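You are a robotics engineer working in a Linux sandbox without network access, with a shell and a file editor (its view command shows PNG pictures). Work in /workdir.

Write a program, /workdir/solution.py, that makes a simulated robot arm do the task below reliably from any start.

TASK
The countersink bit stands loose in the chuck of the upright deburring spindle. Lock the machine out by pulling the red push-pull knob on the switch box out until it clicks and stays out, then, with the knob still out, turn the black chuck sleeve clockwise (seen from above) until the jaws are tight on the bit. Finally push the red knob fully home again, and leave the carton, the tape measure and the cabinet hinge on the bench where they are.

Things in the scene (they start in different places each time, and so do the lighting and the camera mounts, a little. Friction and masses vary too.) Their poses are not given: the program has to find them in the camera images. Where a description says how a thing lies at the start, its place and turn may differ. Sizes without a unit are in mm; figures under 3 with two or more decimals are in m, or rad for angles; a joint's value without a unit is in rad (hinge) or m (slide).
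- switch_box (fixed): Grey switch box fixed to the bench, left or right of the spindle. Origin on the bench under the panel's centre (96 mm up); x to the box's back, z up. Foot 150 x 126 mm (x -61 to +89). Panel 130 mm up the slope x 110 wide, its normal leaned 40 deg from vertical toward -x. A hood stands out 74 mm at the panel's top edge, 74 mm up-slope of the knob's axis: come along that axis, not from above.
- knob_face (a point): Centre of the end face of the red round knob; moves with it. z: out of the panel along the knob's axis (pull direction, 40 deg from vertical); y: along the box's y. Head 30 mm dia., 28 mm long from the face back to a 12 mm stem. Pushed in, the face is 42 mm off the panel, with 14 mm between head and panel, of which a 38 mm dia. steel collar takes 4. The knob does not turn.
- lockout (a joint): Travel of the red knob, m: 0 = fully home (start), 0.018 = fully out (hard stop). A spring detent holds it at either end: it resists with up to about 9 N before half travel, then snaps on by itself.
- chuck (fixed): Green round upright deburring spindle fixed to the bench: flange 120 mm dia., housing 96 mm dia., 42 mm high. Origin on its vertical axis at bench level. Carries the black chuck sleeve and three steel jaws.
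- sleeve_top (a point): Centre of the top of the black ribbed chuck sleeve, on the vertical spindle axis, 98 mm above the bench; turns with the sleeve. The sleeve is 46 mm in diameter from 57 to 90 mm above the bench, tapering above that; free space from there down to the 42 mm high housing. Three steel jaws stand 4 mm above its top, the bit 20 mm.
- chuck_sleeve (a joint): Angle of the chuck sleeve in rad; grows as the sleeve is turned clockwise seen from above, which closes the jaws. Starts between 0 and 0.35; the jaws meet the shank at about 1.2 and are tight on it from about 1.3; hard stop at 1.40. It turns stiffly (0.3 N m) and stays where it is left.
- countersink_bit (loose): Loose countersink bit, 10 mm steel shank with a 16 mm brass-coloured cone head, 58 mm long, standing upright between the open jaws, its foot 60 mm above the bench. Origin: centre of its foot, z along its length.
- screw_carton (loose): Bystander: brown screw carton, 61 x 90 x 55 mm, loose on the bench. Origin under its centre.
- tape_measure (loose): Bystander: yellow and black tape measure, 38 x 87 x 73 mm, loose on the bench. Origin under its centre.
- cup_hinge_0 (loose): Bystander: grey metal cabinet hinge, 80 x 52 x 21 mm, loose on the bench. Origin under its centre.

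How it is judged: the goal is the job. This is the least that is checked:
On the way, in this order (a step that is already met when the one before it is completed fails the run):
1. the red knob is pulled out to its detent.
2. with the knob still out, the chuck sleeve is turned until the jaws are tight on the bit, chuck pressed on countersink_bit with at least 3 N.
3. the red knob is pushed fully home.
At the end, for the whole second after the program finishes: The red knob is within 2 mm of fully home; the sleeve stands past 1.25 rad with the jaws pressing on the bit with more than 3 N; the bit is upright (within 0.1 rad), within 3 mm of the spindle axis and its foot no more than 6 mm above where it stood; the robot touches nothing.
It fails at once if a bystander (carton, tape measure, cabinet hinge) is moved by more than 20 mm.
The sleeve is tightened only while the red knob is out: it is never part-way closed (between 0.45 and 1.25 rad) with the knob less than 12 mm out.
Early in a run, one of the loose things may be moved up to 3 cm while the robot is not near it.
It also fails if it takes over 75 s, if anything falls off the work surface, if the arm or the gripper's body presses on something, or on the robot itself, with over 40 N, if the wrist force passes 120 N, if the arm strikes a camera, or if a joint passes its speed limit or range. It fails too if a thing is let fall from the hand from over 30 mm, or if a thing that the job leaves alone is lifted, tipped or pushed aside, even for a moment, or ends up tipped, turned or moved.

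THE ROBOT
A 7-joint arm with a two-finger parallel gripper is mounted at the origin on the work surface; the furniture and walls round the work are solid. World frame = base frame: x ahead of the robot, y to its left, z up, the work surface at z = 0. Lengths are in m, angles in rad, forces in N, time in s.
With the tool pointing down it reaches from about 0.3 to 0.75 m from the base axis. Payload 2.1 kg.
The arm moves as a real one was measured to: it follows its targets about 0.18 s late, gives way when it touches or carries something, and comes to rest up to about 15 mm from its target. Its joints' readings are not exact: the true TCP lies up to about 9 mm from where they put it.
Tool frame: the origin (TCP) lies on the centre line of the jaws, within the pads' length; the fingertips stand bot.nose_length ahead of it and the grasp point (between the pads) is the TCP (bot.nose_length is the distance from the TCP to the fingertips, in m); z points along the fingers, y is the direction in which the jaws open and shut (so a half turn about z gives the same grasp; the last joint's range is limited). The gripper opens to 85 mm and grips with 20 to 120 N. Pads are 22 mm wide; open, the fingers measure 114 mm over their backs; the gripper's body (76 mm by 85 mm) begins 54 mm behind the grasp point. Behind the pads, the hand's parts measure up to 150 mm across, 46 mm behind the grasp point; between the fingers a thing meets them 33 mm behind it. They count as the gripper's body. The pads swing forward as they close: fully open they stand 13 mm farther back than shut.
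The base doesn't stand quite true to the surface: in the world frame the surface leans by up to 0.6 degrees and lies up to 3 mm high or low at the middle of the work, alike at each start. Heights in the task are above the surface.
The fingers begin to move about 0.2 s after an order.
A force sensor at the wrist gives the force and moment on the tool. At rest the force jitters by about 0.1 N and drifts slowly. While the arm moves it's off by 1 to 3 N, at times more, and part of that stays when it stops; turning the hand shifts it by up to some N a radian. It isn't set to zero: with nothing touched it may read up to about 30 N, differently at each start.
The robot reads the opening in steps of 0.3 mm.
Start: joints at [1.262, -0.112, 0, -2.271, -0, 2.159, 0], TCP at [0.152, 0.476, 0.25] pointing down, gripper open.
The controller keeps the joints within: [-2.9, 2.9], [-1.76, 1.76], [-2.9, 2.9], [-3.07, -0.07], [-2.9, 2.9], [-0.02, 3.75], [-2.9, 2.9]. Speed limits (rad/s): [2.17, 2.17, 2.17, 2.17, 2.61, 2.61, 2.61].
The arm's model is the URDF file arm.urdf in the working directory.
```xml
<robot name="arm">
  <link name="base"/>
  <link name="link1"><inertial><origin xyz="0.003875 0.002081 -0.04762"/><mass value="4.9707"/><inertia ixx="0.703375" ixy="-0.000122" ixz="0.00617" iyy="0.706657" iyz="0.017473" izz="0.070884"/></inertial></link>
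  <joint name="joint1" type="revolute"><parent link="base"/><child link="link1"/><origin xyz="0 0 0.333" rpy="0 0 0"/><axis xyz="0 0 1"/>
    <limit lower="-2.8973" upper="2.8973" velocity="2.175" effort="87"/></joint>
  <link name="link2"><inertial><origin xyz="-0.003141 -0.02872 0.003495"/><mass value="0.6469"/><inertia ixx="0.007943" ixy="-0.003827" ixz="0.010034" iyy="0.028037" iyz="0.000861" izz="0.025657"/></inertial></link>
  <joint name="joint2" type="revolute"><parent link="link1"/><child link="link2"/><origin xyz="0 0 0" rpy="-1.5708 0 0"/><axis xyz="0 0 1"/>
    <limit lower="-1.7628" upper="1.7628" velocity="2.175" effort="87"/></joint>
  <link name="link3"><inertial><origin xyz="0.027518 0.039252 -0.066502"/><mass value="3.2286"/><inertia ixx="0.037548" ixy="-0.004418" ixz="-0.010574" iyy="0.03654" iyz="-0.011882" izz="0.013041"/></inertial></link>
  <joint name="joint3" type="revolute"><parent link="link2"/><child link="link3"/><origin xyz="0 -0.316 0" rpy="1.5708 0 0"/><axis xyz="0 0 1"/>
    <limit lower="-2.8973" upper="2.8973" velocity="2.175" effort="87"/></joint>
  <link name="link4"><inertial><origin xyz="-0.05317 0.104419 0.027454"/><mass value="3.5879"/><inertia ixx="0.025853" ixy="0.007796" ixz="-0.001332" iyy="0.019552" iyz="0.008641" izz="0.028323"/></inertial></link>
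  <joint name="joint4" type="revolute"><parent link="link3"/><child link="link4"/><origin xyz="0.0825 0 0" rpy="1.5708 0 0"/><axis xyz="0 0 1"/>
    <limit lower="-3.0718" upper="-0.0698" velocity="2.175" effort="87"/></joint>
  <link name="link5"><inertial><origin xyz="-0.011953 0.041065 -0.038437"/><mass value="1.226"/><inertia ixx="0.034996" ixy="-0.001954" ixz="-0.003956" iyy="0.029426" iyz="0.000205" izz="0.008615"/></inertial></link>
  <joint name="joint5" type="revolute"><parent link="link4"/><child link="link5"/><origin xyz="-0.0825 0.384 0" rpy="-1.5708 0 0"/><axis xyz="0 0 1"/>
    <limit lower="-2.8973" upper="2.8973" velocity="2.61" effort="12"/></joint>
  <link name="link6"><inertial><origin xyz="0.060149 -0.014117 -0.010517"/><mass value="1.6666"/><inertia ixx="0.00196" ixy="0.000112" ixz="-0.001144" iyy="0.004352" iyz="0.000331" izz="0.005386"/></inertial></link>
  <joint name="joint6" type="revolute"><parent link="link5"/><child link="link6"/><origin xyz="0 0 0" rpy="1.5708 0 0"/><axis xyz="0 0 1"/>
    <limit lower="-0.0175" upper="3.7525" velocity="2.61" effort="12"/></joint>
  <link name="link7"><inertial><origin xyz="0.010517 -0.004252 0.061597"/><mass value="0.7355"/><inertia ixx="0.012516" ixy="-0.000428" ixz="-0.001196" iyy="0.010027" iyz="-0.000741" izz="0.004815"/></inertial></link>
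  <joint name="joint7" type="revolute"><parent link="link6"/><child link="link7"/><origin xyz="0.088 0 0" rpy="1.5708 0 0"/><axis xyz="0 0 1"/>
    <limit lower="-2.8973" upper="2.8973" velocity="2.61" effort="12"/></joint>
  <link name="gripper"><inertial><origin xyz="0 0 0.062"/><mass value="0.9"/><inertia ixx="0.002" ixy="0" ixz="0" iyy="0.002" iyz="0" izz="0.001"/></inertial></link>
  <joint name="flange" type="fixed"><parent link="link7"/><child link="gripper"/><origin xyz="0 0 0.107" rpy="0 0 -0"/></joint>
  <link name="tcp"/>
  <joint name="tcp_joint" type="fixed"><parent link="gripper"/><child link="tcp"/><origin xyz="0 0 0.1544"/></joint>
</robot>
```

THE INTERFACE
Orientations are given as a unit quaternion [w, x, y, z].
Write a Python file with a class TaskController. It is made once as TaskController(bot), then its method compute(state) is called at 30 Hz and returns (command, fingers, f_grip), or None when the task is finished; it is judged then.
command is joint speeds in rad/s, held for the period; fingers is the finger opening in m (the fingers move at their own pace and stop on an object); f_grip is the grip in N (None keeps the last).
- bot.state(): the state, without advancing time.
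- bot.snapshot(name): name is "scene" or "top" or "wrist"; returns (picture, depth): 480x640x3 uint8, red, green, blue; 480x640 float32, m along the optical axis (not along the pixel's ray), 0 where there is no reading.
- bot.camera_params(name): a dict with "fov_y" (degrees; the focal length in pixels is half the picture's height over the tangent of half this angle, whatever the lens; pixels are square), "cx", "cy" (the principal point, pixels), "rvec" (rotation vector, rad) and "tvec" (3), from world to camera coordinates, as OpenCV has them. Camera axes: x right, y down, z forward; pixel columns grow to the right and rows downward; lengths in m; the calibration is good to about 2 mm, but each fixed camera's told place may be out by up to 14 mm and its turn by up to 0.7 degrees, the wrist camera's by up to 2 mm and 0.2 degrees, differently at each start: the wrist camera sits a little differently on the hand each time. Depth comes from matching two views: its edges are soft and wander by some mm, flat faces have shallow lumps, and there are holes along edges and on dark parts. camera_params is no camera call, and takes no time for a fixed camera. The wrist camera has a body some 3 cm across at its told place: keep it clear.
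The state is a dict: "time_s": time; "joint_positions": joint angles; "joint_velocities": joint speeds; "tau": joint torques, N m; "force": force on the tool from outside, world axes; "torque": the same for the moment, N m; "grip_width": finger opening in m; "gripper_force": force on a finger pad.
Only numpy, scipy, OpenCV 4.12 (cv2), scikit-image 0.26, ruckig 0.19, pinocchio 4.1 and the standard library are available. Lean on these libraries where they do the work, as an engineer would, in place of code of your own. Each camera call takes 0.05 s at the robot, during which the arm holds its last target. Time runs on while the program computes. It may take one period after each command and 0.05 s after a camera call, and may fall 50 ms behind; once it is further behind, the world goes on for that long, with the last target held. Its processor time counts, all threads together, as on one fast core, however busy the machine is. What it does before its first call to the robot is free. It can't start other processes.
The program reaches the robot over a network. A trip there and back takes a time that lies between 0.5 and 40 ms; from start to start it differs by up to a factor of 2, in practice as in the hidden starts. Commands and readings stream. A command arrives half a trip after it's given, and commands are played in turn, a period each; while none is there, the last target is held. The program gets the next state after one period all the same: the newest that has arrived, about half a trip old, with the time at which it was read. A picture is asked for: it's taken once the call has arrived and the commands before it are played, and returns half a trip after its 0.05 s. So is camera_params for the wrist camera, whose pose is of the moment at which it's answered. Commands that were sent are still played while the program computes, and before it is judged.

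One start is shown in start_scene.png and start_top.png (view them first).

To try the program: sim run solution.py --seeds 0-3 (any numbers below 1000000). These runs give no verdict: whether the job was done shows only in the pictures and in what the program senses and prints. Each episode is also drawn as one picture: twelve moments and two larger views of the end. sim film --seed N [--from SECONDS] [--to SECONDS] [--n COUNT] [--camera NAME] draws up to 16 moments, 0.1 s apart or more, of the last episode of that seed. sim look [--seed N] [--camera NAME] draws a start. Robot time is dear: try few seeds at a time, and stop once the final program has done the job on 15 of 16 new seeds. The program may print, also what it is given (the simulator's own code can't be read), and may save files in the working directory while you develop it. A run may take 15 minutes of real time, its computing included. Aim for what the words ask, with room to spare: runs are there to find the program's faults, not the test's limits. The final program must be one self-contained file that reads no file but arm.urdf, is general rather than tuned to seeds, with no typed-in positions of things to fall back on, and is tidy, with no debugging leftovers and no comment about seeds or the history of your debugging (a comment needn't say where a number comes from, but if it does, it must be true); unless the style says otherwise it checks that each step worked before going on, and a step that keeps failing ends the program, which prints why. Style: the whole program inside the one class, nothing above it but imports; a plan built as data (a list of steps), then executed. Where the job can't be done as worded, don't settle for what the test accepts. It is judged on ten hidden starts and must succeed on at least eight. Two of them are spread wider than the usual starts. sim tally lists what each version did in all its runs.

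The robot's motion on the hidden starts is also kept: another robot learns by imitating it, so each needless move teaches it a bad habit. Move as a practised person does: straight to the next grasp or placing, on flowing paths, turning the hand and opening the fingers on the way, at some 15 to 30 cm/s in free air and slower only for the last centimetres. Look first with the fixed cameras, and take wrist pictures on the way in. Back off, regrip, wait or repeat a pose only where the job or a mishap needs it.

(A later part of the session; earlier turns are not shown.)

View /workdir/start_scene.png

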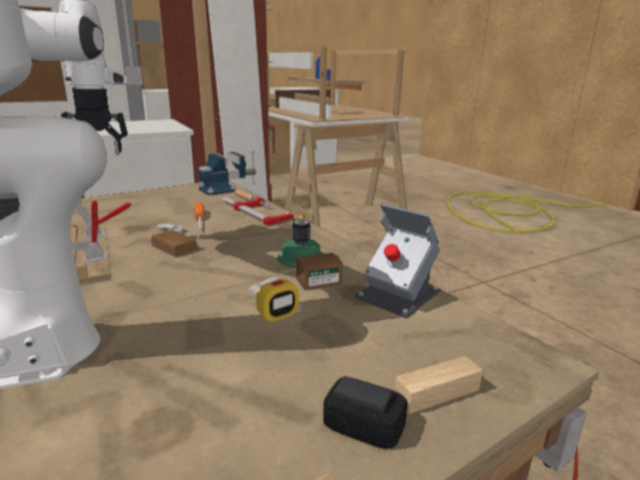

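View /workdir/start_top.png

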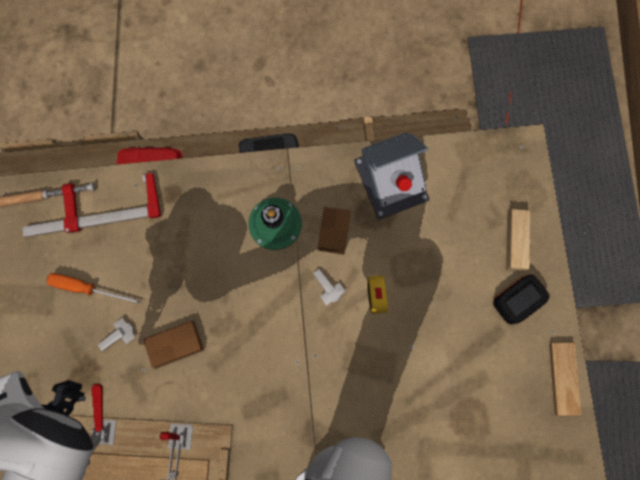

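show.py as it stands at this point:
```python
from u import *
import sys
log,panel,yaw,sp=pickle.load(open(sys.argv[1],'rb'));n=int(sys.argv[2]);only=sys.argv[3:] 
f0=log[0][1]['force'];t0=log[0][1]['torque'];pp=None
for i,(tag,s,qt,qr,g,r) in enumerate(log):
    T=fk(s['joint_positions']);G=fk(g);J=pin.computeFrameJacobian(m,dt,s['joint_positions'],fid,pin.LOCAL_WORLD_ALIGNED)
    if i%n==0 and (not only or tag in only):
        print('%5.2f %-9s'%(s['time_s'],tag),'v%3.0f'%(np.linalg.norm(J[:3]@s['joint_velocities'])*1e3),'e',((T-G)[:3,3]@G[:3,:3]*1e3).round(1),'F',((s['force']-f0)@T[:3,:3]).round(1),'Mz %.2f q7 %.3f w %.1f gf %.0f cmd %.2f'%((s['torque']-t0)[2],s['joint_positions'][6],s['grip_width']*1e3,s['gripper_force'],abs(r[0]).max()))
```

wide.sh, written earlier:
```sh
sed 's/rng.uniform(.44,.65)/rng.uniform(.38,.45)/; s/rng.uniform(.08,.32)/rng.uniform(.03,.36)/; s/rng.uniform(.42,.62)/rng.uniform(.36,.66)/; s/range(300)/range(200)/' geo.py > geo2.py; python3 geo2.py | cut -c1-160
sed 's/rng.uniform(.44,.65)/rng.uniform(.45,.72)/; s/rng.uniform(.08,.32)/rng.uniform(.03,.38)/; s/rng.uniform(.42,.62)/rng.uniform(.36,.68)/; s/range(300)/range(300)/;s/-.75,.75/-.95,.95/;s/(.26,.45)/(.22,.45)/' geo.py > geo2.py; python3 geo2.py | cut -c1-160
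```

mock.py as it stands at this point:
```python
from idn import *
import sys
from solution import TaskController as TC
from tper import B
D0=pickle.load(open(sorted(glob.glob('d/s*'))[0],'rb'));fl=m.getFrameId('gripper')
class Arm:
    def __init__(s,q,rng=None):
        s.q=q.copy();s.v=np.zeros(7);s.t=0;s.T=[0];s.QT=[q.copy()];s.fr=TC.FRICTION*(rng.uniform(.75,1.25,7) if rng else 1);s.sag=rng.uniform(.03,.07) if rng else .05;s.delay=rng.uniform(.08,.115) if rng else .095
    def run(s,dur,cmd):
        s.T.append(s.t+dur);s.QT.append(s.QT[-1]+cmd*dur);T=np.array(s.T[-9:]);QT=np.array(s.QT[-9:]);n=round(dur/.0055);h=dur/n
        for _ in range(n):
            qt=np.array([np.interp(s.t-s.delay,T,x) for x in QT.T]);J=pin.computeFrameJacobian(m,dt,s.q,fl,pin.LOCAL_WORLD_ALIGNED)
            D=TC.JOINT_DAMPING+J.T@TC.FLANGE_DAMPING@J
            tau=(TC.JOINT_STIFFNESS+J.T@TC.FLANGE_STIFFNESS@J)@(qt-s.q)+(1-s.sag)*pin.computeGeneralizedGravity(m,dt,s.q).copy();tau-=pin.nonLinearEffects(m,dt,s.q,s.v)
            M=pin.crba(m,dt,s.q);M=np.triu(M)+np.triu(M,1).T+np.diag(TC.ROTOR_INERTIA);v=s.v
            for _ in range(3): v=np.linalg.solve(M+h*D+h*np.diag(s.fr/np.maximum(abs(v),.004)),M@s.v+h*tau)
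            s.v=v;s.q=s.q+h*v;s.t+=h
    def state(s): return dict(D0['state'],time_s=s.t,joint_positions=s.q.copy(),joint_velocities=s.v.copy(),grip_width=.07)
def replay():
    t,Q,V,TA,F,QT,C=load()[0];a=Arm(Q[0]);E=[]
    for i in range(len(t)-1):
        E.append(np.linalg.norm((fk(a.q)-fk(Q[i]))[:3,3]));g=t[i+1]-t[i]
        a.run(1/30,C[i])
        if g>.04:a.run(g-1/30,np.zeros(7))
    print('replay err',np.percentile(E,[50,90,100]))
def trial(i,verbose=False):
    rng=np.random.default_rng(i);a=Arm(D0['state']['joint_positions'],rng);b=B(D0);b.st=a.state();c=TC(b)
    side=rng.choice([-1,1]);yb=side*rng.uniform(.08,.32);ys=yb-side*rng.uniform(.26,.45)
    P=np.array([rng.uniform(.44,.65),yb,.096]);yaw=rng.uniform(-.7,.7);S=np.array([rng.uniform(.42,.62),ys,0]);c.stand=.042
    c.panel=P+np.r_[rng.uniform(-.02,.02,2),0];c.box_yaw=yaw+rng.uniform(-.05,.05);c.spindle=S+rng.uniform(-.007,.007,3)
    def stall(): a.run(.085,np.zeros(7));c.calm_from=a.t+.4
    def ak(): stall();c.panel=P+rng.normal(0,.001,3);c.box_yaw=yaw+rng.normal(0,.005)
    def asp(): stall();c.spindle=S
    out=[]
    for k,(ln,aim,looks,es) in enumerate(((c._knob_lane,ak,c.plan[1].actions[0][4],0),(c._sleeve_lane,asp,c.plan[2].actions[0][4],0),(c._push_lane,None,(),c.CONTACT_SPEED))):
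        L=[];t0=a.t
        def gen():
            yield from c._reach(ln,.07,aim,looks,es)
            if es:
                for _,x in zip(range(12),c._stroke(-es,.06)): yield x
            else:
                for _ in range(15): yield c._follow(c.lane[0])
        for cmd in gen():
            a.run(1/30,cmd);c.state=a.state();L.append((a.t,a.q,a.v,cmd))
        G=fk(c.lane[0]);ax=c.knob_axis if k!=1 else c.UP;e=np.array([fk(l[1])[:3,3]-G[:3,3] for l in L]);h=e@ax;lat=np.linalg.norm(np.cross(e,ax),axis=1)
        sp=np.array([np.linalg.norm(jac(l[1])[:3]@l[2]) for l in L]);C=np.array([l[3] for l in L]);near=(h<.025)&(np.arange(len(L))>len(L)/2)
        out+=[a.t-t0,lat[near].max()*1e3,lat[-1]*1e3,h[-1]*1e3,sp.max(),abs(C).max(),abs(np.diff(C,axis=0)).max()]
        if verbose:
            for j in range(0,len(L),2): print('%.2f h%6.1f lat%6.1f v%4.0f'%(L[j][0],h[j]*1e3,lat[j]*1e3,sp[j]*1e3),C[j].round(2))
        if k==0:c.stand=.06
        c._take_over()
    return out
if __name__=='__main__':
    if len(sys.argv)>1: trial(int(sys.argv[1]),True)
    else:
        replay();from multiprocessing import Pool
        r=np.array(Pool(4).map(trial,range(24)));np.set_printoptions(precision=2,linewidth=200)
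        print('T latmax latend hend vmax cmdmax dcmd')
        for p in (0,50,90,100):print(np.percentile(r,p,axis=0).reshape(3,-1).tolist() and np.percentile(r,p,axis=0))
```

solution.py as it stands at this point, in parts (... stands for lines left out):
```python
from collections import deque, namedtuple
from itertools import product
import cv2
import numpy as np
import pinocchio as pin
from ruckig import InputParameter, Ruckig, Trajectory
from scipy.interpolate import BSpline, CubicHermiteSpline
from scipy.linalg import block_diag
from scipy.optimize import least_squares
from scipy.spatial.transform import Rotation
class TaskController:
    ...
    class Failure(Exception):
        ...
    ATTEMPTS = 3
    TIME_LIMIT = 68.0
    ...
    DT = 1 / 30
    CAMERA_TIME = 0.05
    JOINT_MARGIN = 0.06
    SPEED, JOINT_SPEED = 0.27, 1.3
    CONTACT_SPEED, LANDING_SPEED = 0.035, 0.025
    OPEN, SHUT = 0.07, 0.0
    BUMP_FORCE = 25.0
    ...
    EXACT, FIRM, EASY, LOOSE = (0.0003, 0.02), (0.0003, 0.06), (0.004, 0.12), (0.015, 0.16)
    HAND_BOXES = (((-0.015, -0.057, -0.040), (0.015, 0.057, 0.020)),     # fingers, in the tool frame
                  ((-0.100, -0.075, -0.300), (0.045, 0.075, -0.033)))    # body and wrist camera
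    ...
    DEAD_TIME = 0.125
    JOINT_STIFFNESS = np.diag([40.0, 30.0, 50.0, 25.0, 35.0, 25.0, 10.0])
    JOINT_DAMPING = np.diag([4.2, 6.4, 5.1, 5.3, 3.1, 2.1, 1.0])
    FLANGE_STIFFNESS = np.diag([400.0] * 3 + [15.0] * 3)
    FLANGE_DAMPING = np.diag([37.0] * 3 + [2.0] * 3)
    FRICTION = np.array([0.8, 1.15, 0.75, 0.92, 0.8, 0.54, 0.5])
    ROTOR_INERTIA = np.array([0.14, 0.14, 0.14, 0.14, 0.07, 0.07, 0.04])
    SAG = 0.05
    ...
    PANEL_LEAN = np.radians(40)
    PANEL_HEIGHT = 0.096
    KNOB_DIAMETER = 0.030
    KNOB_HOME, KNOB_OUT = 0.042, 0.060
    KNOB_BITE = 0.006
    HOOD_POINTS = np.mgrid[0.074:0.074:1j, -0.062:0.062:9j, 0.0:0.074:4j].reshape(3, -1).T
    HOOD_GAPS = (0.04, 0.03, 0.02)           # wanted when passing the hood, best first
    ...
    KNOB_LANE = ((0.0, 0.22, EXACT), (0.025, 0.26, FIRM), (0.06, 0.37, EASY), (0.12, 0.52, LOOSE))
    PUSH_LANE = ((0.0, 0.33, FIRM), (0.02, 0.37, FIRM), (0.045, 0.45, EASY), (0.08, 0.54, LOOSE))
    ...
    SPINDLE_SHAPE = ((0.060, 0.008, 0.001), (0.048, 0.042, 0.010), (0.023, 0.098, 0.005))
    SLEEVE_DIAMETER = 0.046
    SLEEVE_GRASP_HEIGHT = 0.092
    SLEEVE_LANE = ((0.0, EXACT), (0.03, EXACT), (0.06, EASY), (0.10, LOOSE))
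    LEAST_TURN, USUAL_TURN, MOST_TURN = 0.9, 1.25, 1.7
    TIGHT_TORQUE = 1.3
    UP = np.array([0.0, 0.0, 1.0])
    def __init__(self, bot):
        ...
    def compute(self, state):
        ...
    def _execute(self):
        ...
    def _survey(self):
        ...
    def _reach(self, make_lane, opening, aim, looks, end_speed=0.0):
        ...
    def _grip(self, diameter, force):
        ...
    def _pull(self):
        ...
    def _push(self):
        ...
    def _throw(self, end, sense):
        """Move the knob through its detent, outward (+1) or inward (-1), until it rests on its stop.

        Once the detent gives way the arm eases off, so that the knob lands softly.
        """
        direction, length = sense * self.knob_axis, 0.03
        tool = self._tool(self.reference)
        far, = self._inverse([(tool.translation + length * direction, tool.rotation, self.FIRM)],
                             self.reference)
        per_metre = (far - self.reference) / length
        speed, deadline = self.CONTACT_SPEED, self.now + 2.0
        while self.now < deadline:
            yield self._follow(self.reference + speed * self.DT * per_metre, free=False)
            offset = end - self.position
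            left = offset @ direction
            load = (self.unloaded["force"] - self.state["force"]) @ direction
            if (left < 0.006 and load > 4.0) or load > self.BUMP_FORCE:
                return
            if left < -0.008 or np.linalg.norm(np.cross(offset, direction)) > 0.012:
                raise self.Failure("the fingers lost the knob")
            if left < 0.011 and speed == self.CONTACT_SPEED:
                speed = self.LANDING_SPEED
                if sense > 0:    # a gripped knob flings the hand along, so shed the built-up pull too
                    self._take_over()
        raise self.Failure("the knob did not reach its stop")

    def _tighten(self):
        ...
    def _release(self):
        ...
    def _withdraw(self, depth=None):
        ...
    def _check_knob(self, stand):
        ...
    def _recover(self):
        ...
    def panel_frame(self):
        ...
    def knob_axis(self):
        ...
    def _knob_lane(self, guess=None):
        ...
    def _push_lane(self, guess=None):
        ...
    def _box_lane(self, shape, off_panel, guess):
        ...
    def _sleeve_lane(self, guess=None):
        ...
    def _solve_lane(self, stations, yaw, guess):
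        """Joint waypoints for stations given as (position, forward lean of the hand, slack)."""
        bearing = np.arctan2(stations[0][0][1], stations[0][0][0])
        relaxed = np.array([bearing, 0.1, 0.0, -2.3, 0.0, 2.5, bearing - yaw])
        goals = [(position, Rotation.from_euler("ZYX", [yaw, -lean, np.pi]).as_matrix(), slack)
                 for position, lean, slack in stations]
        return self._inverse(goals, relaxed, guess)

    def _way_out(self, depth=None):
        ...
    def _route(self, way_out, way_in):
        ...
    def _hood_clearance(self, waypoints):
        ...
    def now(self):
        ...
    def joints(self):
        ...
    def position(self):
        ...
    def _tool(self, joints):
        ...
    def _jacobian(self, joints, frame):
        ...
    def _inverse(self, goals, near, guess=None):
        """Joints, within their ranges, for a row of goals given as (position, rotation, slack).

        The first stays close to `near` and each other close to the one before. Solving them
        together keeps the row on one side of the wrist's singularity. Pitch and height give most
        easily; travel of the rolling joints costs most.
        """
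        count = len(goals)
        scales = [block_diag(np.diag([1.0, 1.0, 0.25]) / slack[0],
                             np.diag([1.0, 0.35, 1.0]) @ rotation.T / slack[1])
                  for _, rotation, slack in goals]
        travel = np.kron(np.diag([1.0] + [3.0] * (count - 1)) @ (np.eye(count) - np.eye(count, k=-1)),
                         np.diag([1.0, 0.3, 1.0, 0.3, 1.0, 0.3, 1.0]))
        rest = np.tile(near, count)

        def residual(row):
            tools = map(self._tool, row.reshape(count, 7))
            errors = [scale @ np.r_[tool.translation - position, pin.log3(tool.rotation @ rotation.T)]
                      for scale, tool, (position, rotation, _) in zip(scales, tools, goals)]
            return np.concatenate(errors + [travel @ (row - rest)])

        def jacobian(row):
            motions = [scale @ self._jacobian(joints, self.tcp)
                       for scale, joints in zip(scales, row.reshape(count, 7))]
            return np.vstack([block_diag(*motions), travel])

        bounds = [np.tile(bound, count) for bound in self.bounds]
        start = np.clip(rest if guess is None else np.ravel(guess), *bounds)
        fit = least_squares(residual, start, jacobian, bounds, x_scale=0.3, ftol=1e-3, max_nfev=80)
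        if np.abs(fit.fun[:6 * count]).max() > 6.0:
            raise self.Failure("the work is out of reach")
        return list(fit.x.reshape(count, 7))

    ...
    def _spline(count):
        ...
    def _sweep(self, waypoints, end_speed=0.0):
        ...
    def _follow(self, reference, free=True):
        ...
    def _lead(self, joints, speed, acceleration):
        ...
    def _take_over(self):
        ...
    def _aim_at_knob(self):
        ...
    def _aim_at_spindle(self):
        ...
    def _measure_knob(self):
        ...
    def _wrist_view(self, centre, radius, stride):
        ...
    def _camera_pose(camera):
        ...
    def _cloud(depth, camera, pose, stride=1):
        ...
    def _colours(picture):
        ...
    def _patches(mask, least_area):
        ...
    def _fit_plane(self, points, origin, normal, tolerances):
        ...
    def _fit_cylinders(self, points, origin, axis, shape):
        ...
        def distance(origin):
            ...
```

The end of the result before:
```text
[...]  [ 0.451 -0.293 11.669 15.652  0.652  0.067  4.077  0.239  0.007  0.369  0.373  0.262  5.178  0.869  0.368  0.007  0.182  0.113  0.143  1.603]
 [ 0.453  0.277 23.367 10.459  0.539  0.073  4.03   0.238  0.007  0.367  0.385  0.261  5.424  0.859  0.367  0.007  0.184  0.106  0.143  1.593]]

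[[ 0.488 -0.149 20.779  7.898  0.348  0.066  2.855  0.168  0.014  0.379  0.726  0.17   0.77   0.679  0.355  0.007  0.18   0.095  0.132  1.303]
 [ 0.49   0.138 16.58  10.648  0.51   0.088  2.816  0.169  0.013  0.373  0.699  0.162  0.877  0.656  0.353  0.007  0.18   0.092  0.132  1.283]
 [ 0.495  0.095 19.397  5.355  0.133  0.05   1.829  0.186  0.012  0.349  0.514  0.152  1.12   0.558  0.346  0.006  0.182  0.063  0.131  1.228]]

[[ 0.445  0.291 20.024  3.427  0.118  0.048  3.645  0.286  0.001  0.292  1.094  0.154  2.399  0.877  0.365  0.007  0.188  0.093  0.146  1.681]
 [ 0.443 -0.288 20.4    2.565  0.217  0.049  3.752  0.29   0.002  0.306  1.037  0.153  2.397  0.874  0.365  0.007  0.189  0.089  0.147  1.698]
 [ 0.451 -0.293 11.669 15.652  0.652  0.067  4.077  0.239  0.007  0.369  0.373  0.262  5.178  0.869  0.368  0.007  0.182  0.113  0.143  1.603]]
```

```bash
cd /workdir; export OMP_NUM_THREADS=1
sed -i 's/EXACT, FIRM, EASY, LOOSE = .*/EXACT, FIRM, EASY, LOOSE = (0.0003, 0.045), (0.0003, 0.08), (0.004, 0.16), (0.015, 0.22)/; s/np.diag(\[1.0, 0.35, 1.0\])/np.diag([1.0, 0.7, 1.0])/' solution.py; python3 lanes.py; sh wide.sh | grep -v '^$' | grep -E -A5 'route|x  y|fail'; python3 geo.py | head -6
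sed -i 's/near=(h<.025)&(np.arange(len(L))>len(L)\/2)/near=(h<.025)\&(np.linalg.norm(e,axis=1)<.06)/; s/for _,x in zip(range(12),c._stroke(-es,.06)): yield x/pass/' mock.py; python3 mock.py
```

```text
r dyaw t t1 d01 d12 | dev pitch lat dq q5 dstroke sdev | same push
[ 0.44  -0.899  5.956  1.462  0.005  0.001  0.517  0.211  0.     0.127  0.     0.07   0.532  0.245  0.332  0.     0.075  0.     0.064  0.491]
[ 0.575  0.004 13.459  3.943  0.098  0.018  0.964  0.231  0.005  0.26   0.263  0.108  1.054  0.459  0.345  0.008  0.157  0.165  0.101  0.855]
[ 0.688  0.743 19.725  8.123  0.354  0.061  2.061  0.276  0.029  0.373  1.005  0.162  2.611  0.85   0.375  0.016  0.207  0.506  0.147  1.514]
[ 0.698  0.877 21.522 18.444  0.929  0.099  2.677  0.29   0.042  0.382  1.066  0.267  5.081  0.984  0.377  0.017  0.213  0.526  0.156  1.781]
[ 0.7    0.897 23.073 22.239  1.187  0.982  3.444  0.299  0.061  0.386  1.109  0.464  8.293  1.057  0.378  0.018  0.215  0.534  0.158  1.901]

[[ 0.443 -0.288 13.658 21.062  1.187  0.054  2.77   0.237  0.028  0.386  0.34   0.194  4.842  0.884  0.346  0.013  0.206  0.059  0.149  1.892]
 [ 0.477 -0.162 13.393 22.239  1.186  0.049  1.369  0.22   0.037  0.371  0.32   0.162  2.609  0.673  0.341  0.012  0.201  0.063  0.138  1.452]
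 [ 0.445  0.291 13.116 19.345  1.12   0.058  2.869  0.237  0.028  0.385  0.342  0.212  4.415  0.891  0.346  0.013  0.205  0.061  0.148  1.884]]

[[ 0.487  0.147 14.987  4.218  0.079  0.982  1.221  0.217  0.043  0.365  0.296  0.149  2.268  0.639  0.34   0.012  0.197  0.076  0.134  1.345]
 [ 0.445 -0.225 18.28  22.002  0.783  0.539  1.939  0.227  0.026  0.384  0.357  0.252  4.743  0.778  0.342  0.011  0.209  0.038  0.152  1.781]
 [ 0.473 -0.144 15.811 20.951  0.781  0.342  1.297  0.219  0.029  0.369  0.307  0.151  2.164  0.632  0.339  0.01   0.203  0.051  0.14   1.439]]

[[ 0.461  0.29  21.526  6.917  0.357  0.063  3.444  0.243  0.034  0.382  0.314  0.266  4.994  0.908  0.349  0.015  0.198  0.099  0.14   1.728]
 [ 0.459  0.279 21.713  8.509  0.411  0.06   3.188  0.241  0.033  0.382  0.321  0.251  4.741  0.889  0.348  0.015  0.2    0.087  0.142  1.75 ]
 [ 0.462 -0.273 21.949  7.257  0.362  0.049  3.162  0.24   0.035  0.382  0.323  0.255  4.826  0.88   0.348  0.015  0.199  0.094  0.14   1.713]]

[[ 0.495  0.177 21.54   4.043  0.149  0.074  1.21   0.211  0.061  0.37   0.348  0.159  2.386  0.708  0.344  0.014  0.192  0.109  0.13   1.325]
 [ 0.482 -0.221 21.32   4.195  0.252  0.076  2.312  0.232  0.055  0.378  0.322  0.249  4.761  0.801  0.347  0.015  0.194  0.114  0.134  1.469]
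 [ 0.482  0.228 19.817  7.389  0.296  0.031  2.677  0.241  0.055  0.377  0.27   0.268  5.077  0.813  0.347  0.016  0.194  0.114  0.134  1.473]]

[[ 0.441  0.512 21.374  2.157  0.059  0.021  2.561  0.276  0.003  0.221  1.099  0.138  2.356  1.057  0.363  0.014  0.177  0.185  0.133  1.805]
 [ 0.441 -0.463 20.36   2.323  0.099  0.057  2.677  0.28   0.002  0.23   1.099  0.143  2.545  1.053  0.359  0.015  0.185  0.15   0.137  1.878]
 [ 0.449 -0.47  17.401  3.685  0.122  0.015  2.572  0.278  0.002  0.227  1.1    0.139  2.3    1.045  0.363  0.015  0.178  0.195  0.133  1.748]]
   x  y yaw sx sy | T clr zmax x3 | q4 q6 zerr t q5 dq
[ 0.38  -0.358 -0.74   0.36  -0.387  1.933  0.003  0.249  2.067  0.008  0.197  2.067  0.034  0.213 -3.012  2.324  0.022  0.006  0.     0.073]
[ 0.382 -0.323 -0.651  0.381 -0.303  2.1    0.011  0.249  2.532  0.016  0.207  2.397  0.04   0.215 -3.012  2.426  0.024  0.008  0.049  0.078]
[ 0.415  0.074  0.097  0.514 -0.049  2.833  0.017  0.251  2.967  0.025  0.273  2.9    0.047  0.269 -2.912  2.932  0.061  0.013  0.774  0.163]
[ 0.447  0.324  0.653  0.641  0.275  4.702  0.019  0.299  3.433  0.027  0.313  3.335  0.05   0.279 -2.378  3.306  0.16   0.018  1.076  0.212]
[ 0.449  0.35   0.746  0.658  0.357  5.167  0.019  0.311  3.8    0.027  0.349  3.6    0.05   0.299 -2.208  3.317  0.287  0.022  1.094  0.215]
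--
   x  y yaw sx sy | T clr zmax x3 | q4 q6 zerr t q5 dq
[ 0.45  -0.378 -0.938  0.36  -0.4    2.     0.015  0.249  1.8    0.024  0.199  1.733  0.026  0.212 -3.003  2.075  0.021  0.004  0.001  0.051]
[ 0.456 -0.347 -0.873  0.384 -0.273  2.367  0.016  0.249  2.1    0.025  0.206  2.     0.043  0.214 -2.874  2.314  0.022  0.008  0.036  0.063]
[ 0.584  0.042  0.12   0.525 -0.029  3.233  0.018  0.249  2.633  0.026  0.221  2.533  0.048  0.223 -2.312  2.932  0.032  0.014  0.343  0.12 ]
[ 0.709  0.346  0.827  0.663  0.304  4.968  0.019  0.293  3.167  0.027  0.285  3.1    0.05   0.279 -1.705  3.2    0.07   0.019  0.907  0.185]
[ 0.719  0.371  0.946  0.678  0.401  5.533  0.019  0.308  3.433  0.027  0.357  3.4    0.05   0.29  -1.161  3.314  0.101  0.028  1.073  0.213]
   x  y yaw sx sy | T clr zmax x3 | q4 q6 zerr t q5 dq
[ 0.44  -0.319 -0.74   0.42  -0.354  2.067  0.015  0.249  1.967  0.024  0.203  1.9    0.041  0.213 -3.012  2.386  0.021  0.007  0.     0.062]
[ 0.445 -0.298 -0.689  0.435 -0.259  2.3    0.016  0.249  2.233  0.025  0.207  2.165  0.042  0.215 -2.918  2.493  0.022  0.009  0.03   0.072]
[ 0.544  0.088  0.094  0.523 -0.018  3.     0.018  0.249  2.7    0.026  0.255  2.633  0.048  0.245 -2.492  3.001  0.038  0.015  0.457  0.134]
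[ 0.641  0.297  0.653  0.61   0.279  4.605  0.019  0.291  3.167  0.027  0.285  3.1    0.05   0.278 -2.083  3.244  0.076  0.021  0.951  0.192]
[ 0.649  0.314  0.747  0.619  0.357  4.967  0.019  0.3    3.367  0.027  0.33   3.367  0.05   0.287 -1.779  3.316  0.098  0.023  1.079  0.214]
replay err [0.0027 0.0043 0.0126]
T latmax latend hend vmax cmdmax dcmd
[ 2.94  1.51  0.47 -2.81  0.28  0.66  0.18  2.82  1.21  0.64 -3.84  0.28  0.77  0.27  2.    1.5   0.55  4.61  0.28  0.69  0.35]
[ 4.44  4.06  2.2   0.84  0.29  1.23  0.49  3.45  3.68  1.45 -1.2   0.29  1.28  0.64  2.63  3.16  2.56 10.64  0.29  1.28  0.57]
[ 5.29  6.41  4.29  2.55  0.29  1.85  0.97  3.87  4.88  2.53  0.83  0.3   1.58  0.99  3.03  4.73  4.32 13.47  0.3   1.85  0.97]
[ 5.4   7.87  6.21  3.17  0.3   2.08  1.98  4.15  7.72  3.43  1.21  0.3   1.85  1.26  3.27  5.85  5.19 15.32  0.3   1.85  1.24]
```

```bash
cd /workdir; export OMP_NUM_THREADS=1
python3 - <<'E'
s=open('solution.py').read()
a='''        goals = [(position, Rotation'''
s=s.replace(a,'''        if guess is not None:
            relaxed[::2] = guess[0][::2]    # a corrected lane keeps the roll of elbow and wrist
'''+a)
s=s.replace("sense * self.knob_axis, 0.03","sense * self.knob_axis, 0.025")
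open('solution.py','w').write(s)
E
sed -i 's/+.03\*sense/+.025*sense/' lanes.py; python3 lanes.py | head -14;  rm d/r*; cat solution.py devtail.py > dev.py; sim run dev.py --seeds 109-110; for f in d/r*; do echo $f; python3 show.py $f 3 _push | head -20 | cut -c1-110; done
```

```text
r dyaw t t1 d01 d12 | dev pitch lat dq q5 dstroke sdev | same push
[ 0.44  -0.899  6.512  1.608  0.009  0.002  0.4    0.197  0.     0.15   0.     0.059  0.456  0.245  0.332  0.     0.075  0.     0.053  0.336]
[ 0.575  0.004 14.487  5.944  0.176  0.064  0.959  0.221  0.001  0.273  0.256  0.1    0.892  0.459  0.345  0.008  0.157  0.165  0.084  0.593]
[ 0.688  0.743 21.118  9.814  0.361  0.248  2.963  0.25   0.016  0.373  1.177  0.156  2.189  0.85   0.375  0.016  0.207  0.506  0.123  1.065]
[ 0.698  0.877 23.1   12.033  0.478  0.28   3.863  0.266  0.033  0.389  1.322  0.243  4.32   0.984  0.377  0.017  0.213  0.526  0.131  1.226]
[ 0.7    0.897 24.49  18.556  0.831  0.421  4.824  0.29   0.064  0.393  1.376  0.409  6.672  1.057  0.378  0.018  0.215  0.534  0.132  1.319]

[[ 0.49   0.298 22.63  16.087  0.831  0.421  2.361  0.267  0.003  0.233  1.072  0.111  1.315  0.903  0.357  0.018  0.18   0.203  0.107  0.964]
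 [ 0.512  0.2   18.482 17.259  0.791  0.367  2.282  0.266  0.01   0.243  0.89   0.11   0.93   0.736  0.349  0.016  0.182  0.168  0.103  0.842]
 [ 0.514 -0.224 22.331 15.831  0.773  0.385  2.265  0.265  0.008  0.235  0.913  0.108  0.953  0.763  0.352  0.017  0.177  0.196  0.102  0.838]]

[[ 0.49   0.298 22.63  16.087  0.831  0.421  2.361  0.267  0.003  0.233  1.072  0.111  1.315  0.903  0.357  0.018  0.18   0.203  0.107  0.964]
 [ 0.514 -0.224 22.331 15.831  0.773  0.385  2.265  0.265  0.008  0.235  0.913  0.108  0.953  0.763  0.352  0.017  0.177  0.196  0.102  0.838]
 [ 0.446  0.266 13.717  4.73   0.124  0.373  3.963  0.28   0.004  0.276  1.128  0.131  2.167  0.851  0.345  0.013  0.206  0.054  0.125  1.272]]
seed 109: ran (5.14 s)
  peaks (forces smoothed over 0.04 s; joint_speed as a share of its limit): {'wrist_N': 3.92, 'joint_speed': 0.31}
  printed:
     0.02- 0.13 _survey w=85.5 stand=42.0 turned=0.00 err [-0. -0. -0.]
          knob [ 0.5093 -0.2212  0.0984] -0.483 7.0338 [10.4 14.8  2.4]
    Attempt 1 to pull the knob out failed: the work is out of reach.
    Attempt 2 to pull the knob out failed: the work is out of reach.
    Attempt 3 to pull the knob out failed: the work is out of reach.
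    Stopped: could not pull the knob out.
seed 110: ran (16.73 s)
  peaks (forces smoothed over 0.04 s; joint_speed as a share of its limit): {'wrist_N': 35.09, 'joint_speed': 0.6}
  printed:
     0.02- 0.14 _survey w=85.5 stand=42.0 turned=0.00 err [-0. -0. -0.]
          knob [ 0.4794 -0.1789  0.0977] -0.199 0.0416 [25.4 -3.2  1.7]
          knob [ 0.4814 -0.1769  0.097 ] -0.191 0.0417 [ 2.   2.  -0.7]
     0.14- 4.11 _reach w=70.0 stand=41.7 turned=0.00 err [-5.7 -3.1  6.3]
     4.11- 4.74 _grip w=28.4 stand=41.7 turned=0.00 err [-2.4 -0.6  1.3]
     4.74- 5.61 _pull w=28.1 stand=41.7 turned=0.00 err [-14.7   1.9  15.8]
     5.61- 5.88 _release w=31.4 stand=41.7 turned=0.00 err [-14.4   1.5  15.3]
     5.88- 5.99 _check_knob w=48.7 stand=59.7 turned=0.00 err [-14.5   1.5  15.2]
          spindle [0.5413 0.0891 0.0066] [ 3.9 -0.   5.6]
     5.99- 8.62 _reach w=70.0 stand=59.7 turned=0.00 err [ 1.7 -2.9  7.7]
     8.62- 9.12 _grip w=42.9 stand=59.7 turned=0.00 err [0.2 2.2 0.4]
     9.12-10.75 _tighten w=42.9 stand=59.7 turned=1.19 err [0.2 1.2 0.3]
    10.75-11.02 _release w=46.6 stand=59.7 turned=1.19 err [-0.   1.2 -0.2]
    11.02-13.32 _reach w=0.0 stand=59.7 turned=1.19 err [-5.1  1.9  5.7]
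    13.32-14.28 _push w=-0.0 stand=59.7 turned=1.19 err [ 15.3  -1.6 -19.5]
    14.28-15.28 _withdraw w=69.6 stand=59.7 turned=1.19 err [-2.3  0.4 -0.4]
    15.28-15.40 _check_knob w=70.0 stand=41.7 turned=1.19 err [-2.5  0.6 -0.5]
    Done: the chuck is tight and the knob is home.
seed 109 drawn, picture: /workdir/pics/film_40_109.png
seed 110 drawn, picture: /workdir/pics/film_40_110.png
2 run
d/r48_-18.pkl
13.35 _push     v 67 e [-2.2 -0.9 -5. ] F [-5.8  1.  -0.3] Mz -0.29 q7 -0.298 w 0.0 gf 0 cmd 0.26
13.45 _push     v 38 e [-0.6 -1.1 -0. ] F [-5.   1.  -1.5] Mz -0.29 q7 -0.297 w 0.0 gf 0 cmd 0.18
13.55 _push     v 25 e [ 0.  -1.1  2.8] F [-5.3  0.9 -1. ] Mz -0.28 q7 -0.298 w 0.0 gf 0 cmd 0.15
13.65 _push     v 27 e [ 1.1 -1.1  5.1] F [-5.7  1.6 -1.4] Mz -0.28 q7 -0.301 w 0.0 gf 0 cmd 0.14
13.75 _push     v 12 e [ 1.9 -1.2  7. ] F [-8.6  1.3 -7.6] Mz -0.26 q7 -0.306 w -0.0 gf 3 cmd 0.14
13.85 _push     v 14 e [ 2.3 -1.2  8.1] F [-8.2  1.2 -7.3] Mz -0.25 q7 -0.311 w -0.0 gf 3 cmd 0.14
13.95 _push     v 27 e [ 3.  -1.3 10. ] F [-8.2  1.6 -6.5] Mz -0.26 q7 -0.316 w -0.0 gf 2 cmd 0.14
14.05 _push     v 42 e [ 4.1 -1.4 13.2] F [-6.1  1.7 -2.6] Mz -0.28 q7 -0.320 w 0.0 gf 1 cmd 0.03
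14.15 _push     v 55 e [ 5.8 -1.5 17.8] F [-5.3  1.7 -0.9] Mz -0.27 q7 -0.323 w 0.0 gf 0 cmd 0.11
14.25 _push     v 46 e [ 7.3 -1.7 22.9] F [-6.2  1.1 -4.2] Mz -0.25 q7 -0.325 w 0.0 gf 2 cmd 0.11
d/r51_-22.pkl
```

```bash
cd /workdir; sim film --seed 109 --from 3.0 --to 3.8 --n 8 --camera wrist
```

```text
picture: /workdir/pics/part_2_109.png
```

View /workdir/pics/part_2_109.png

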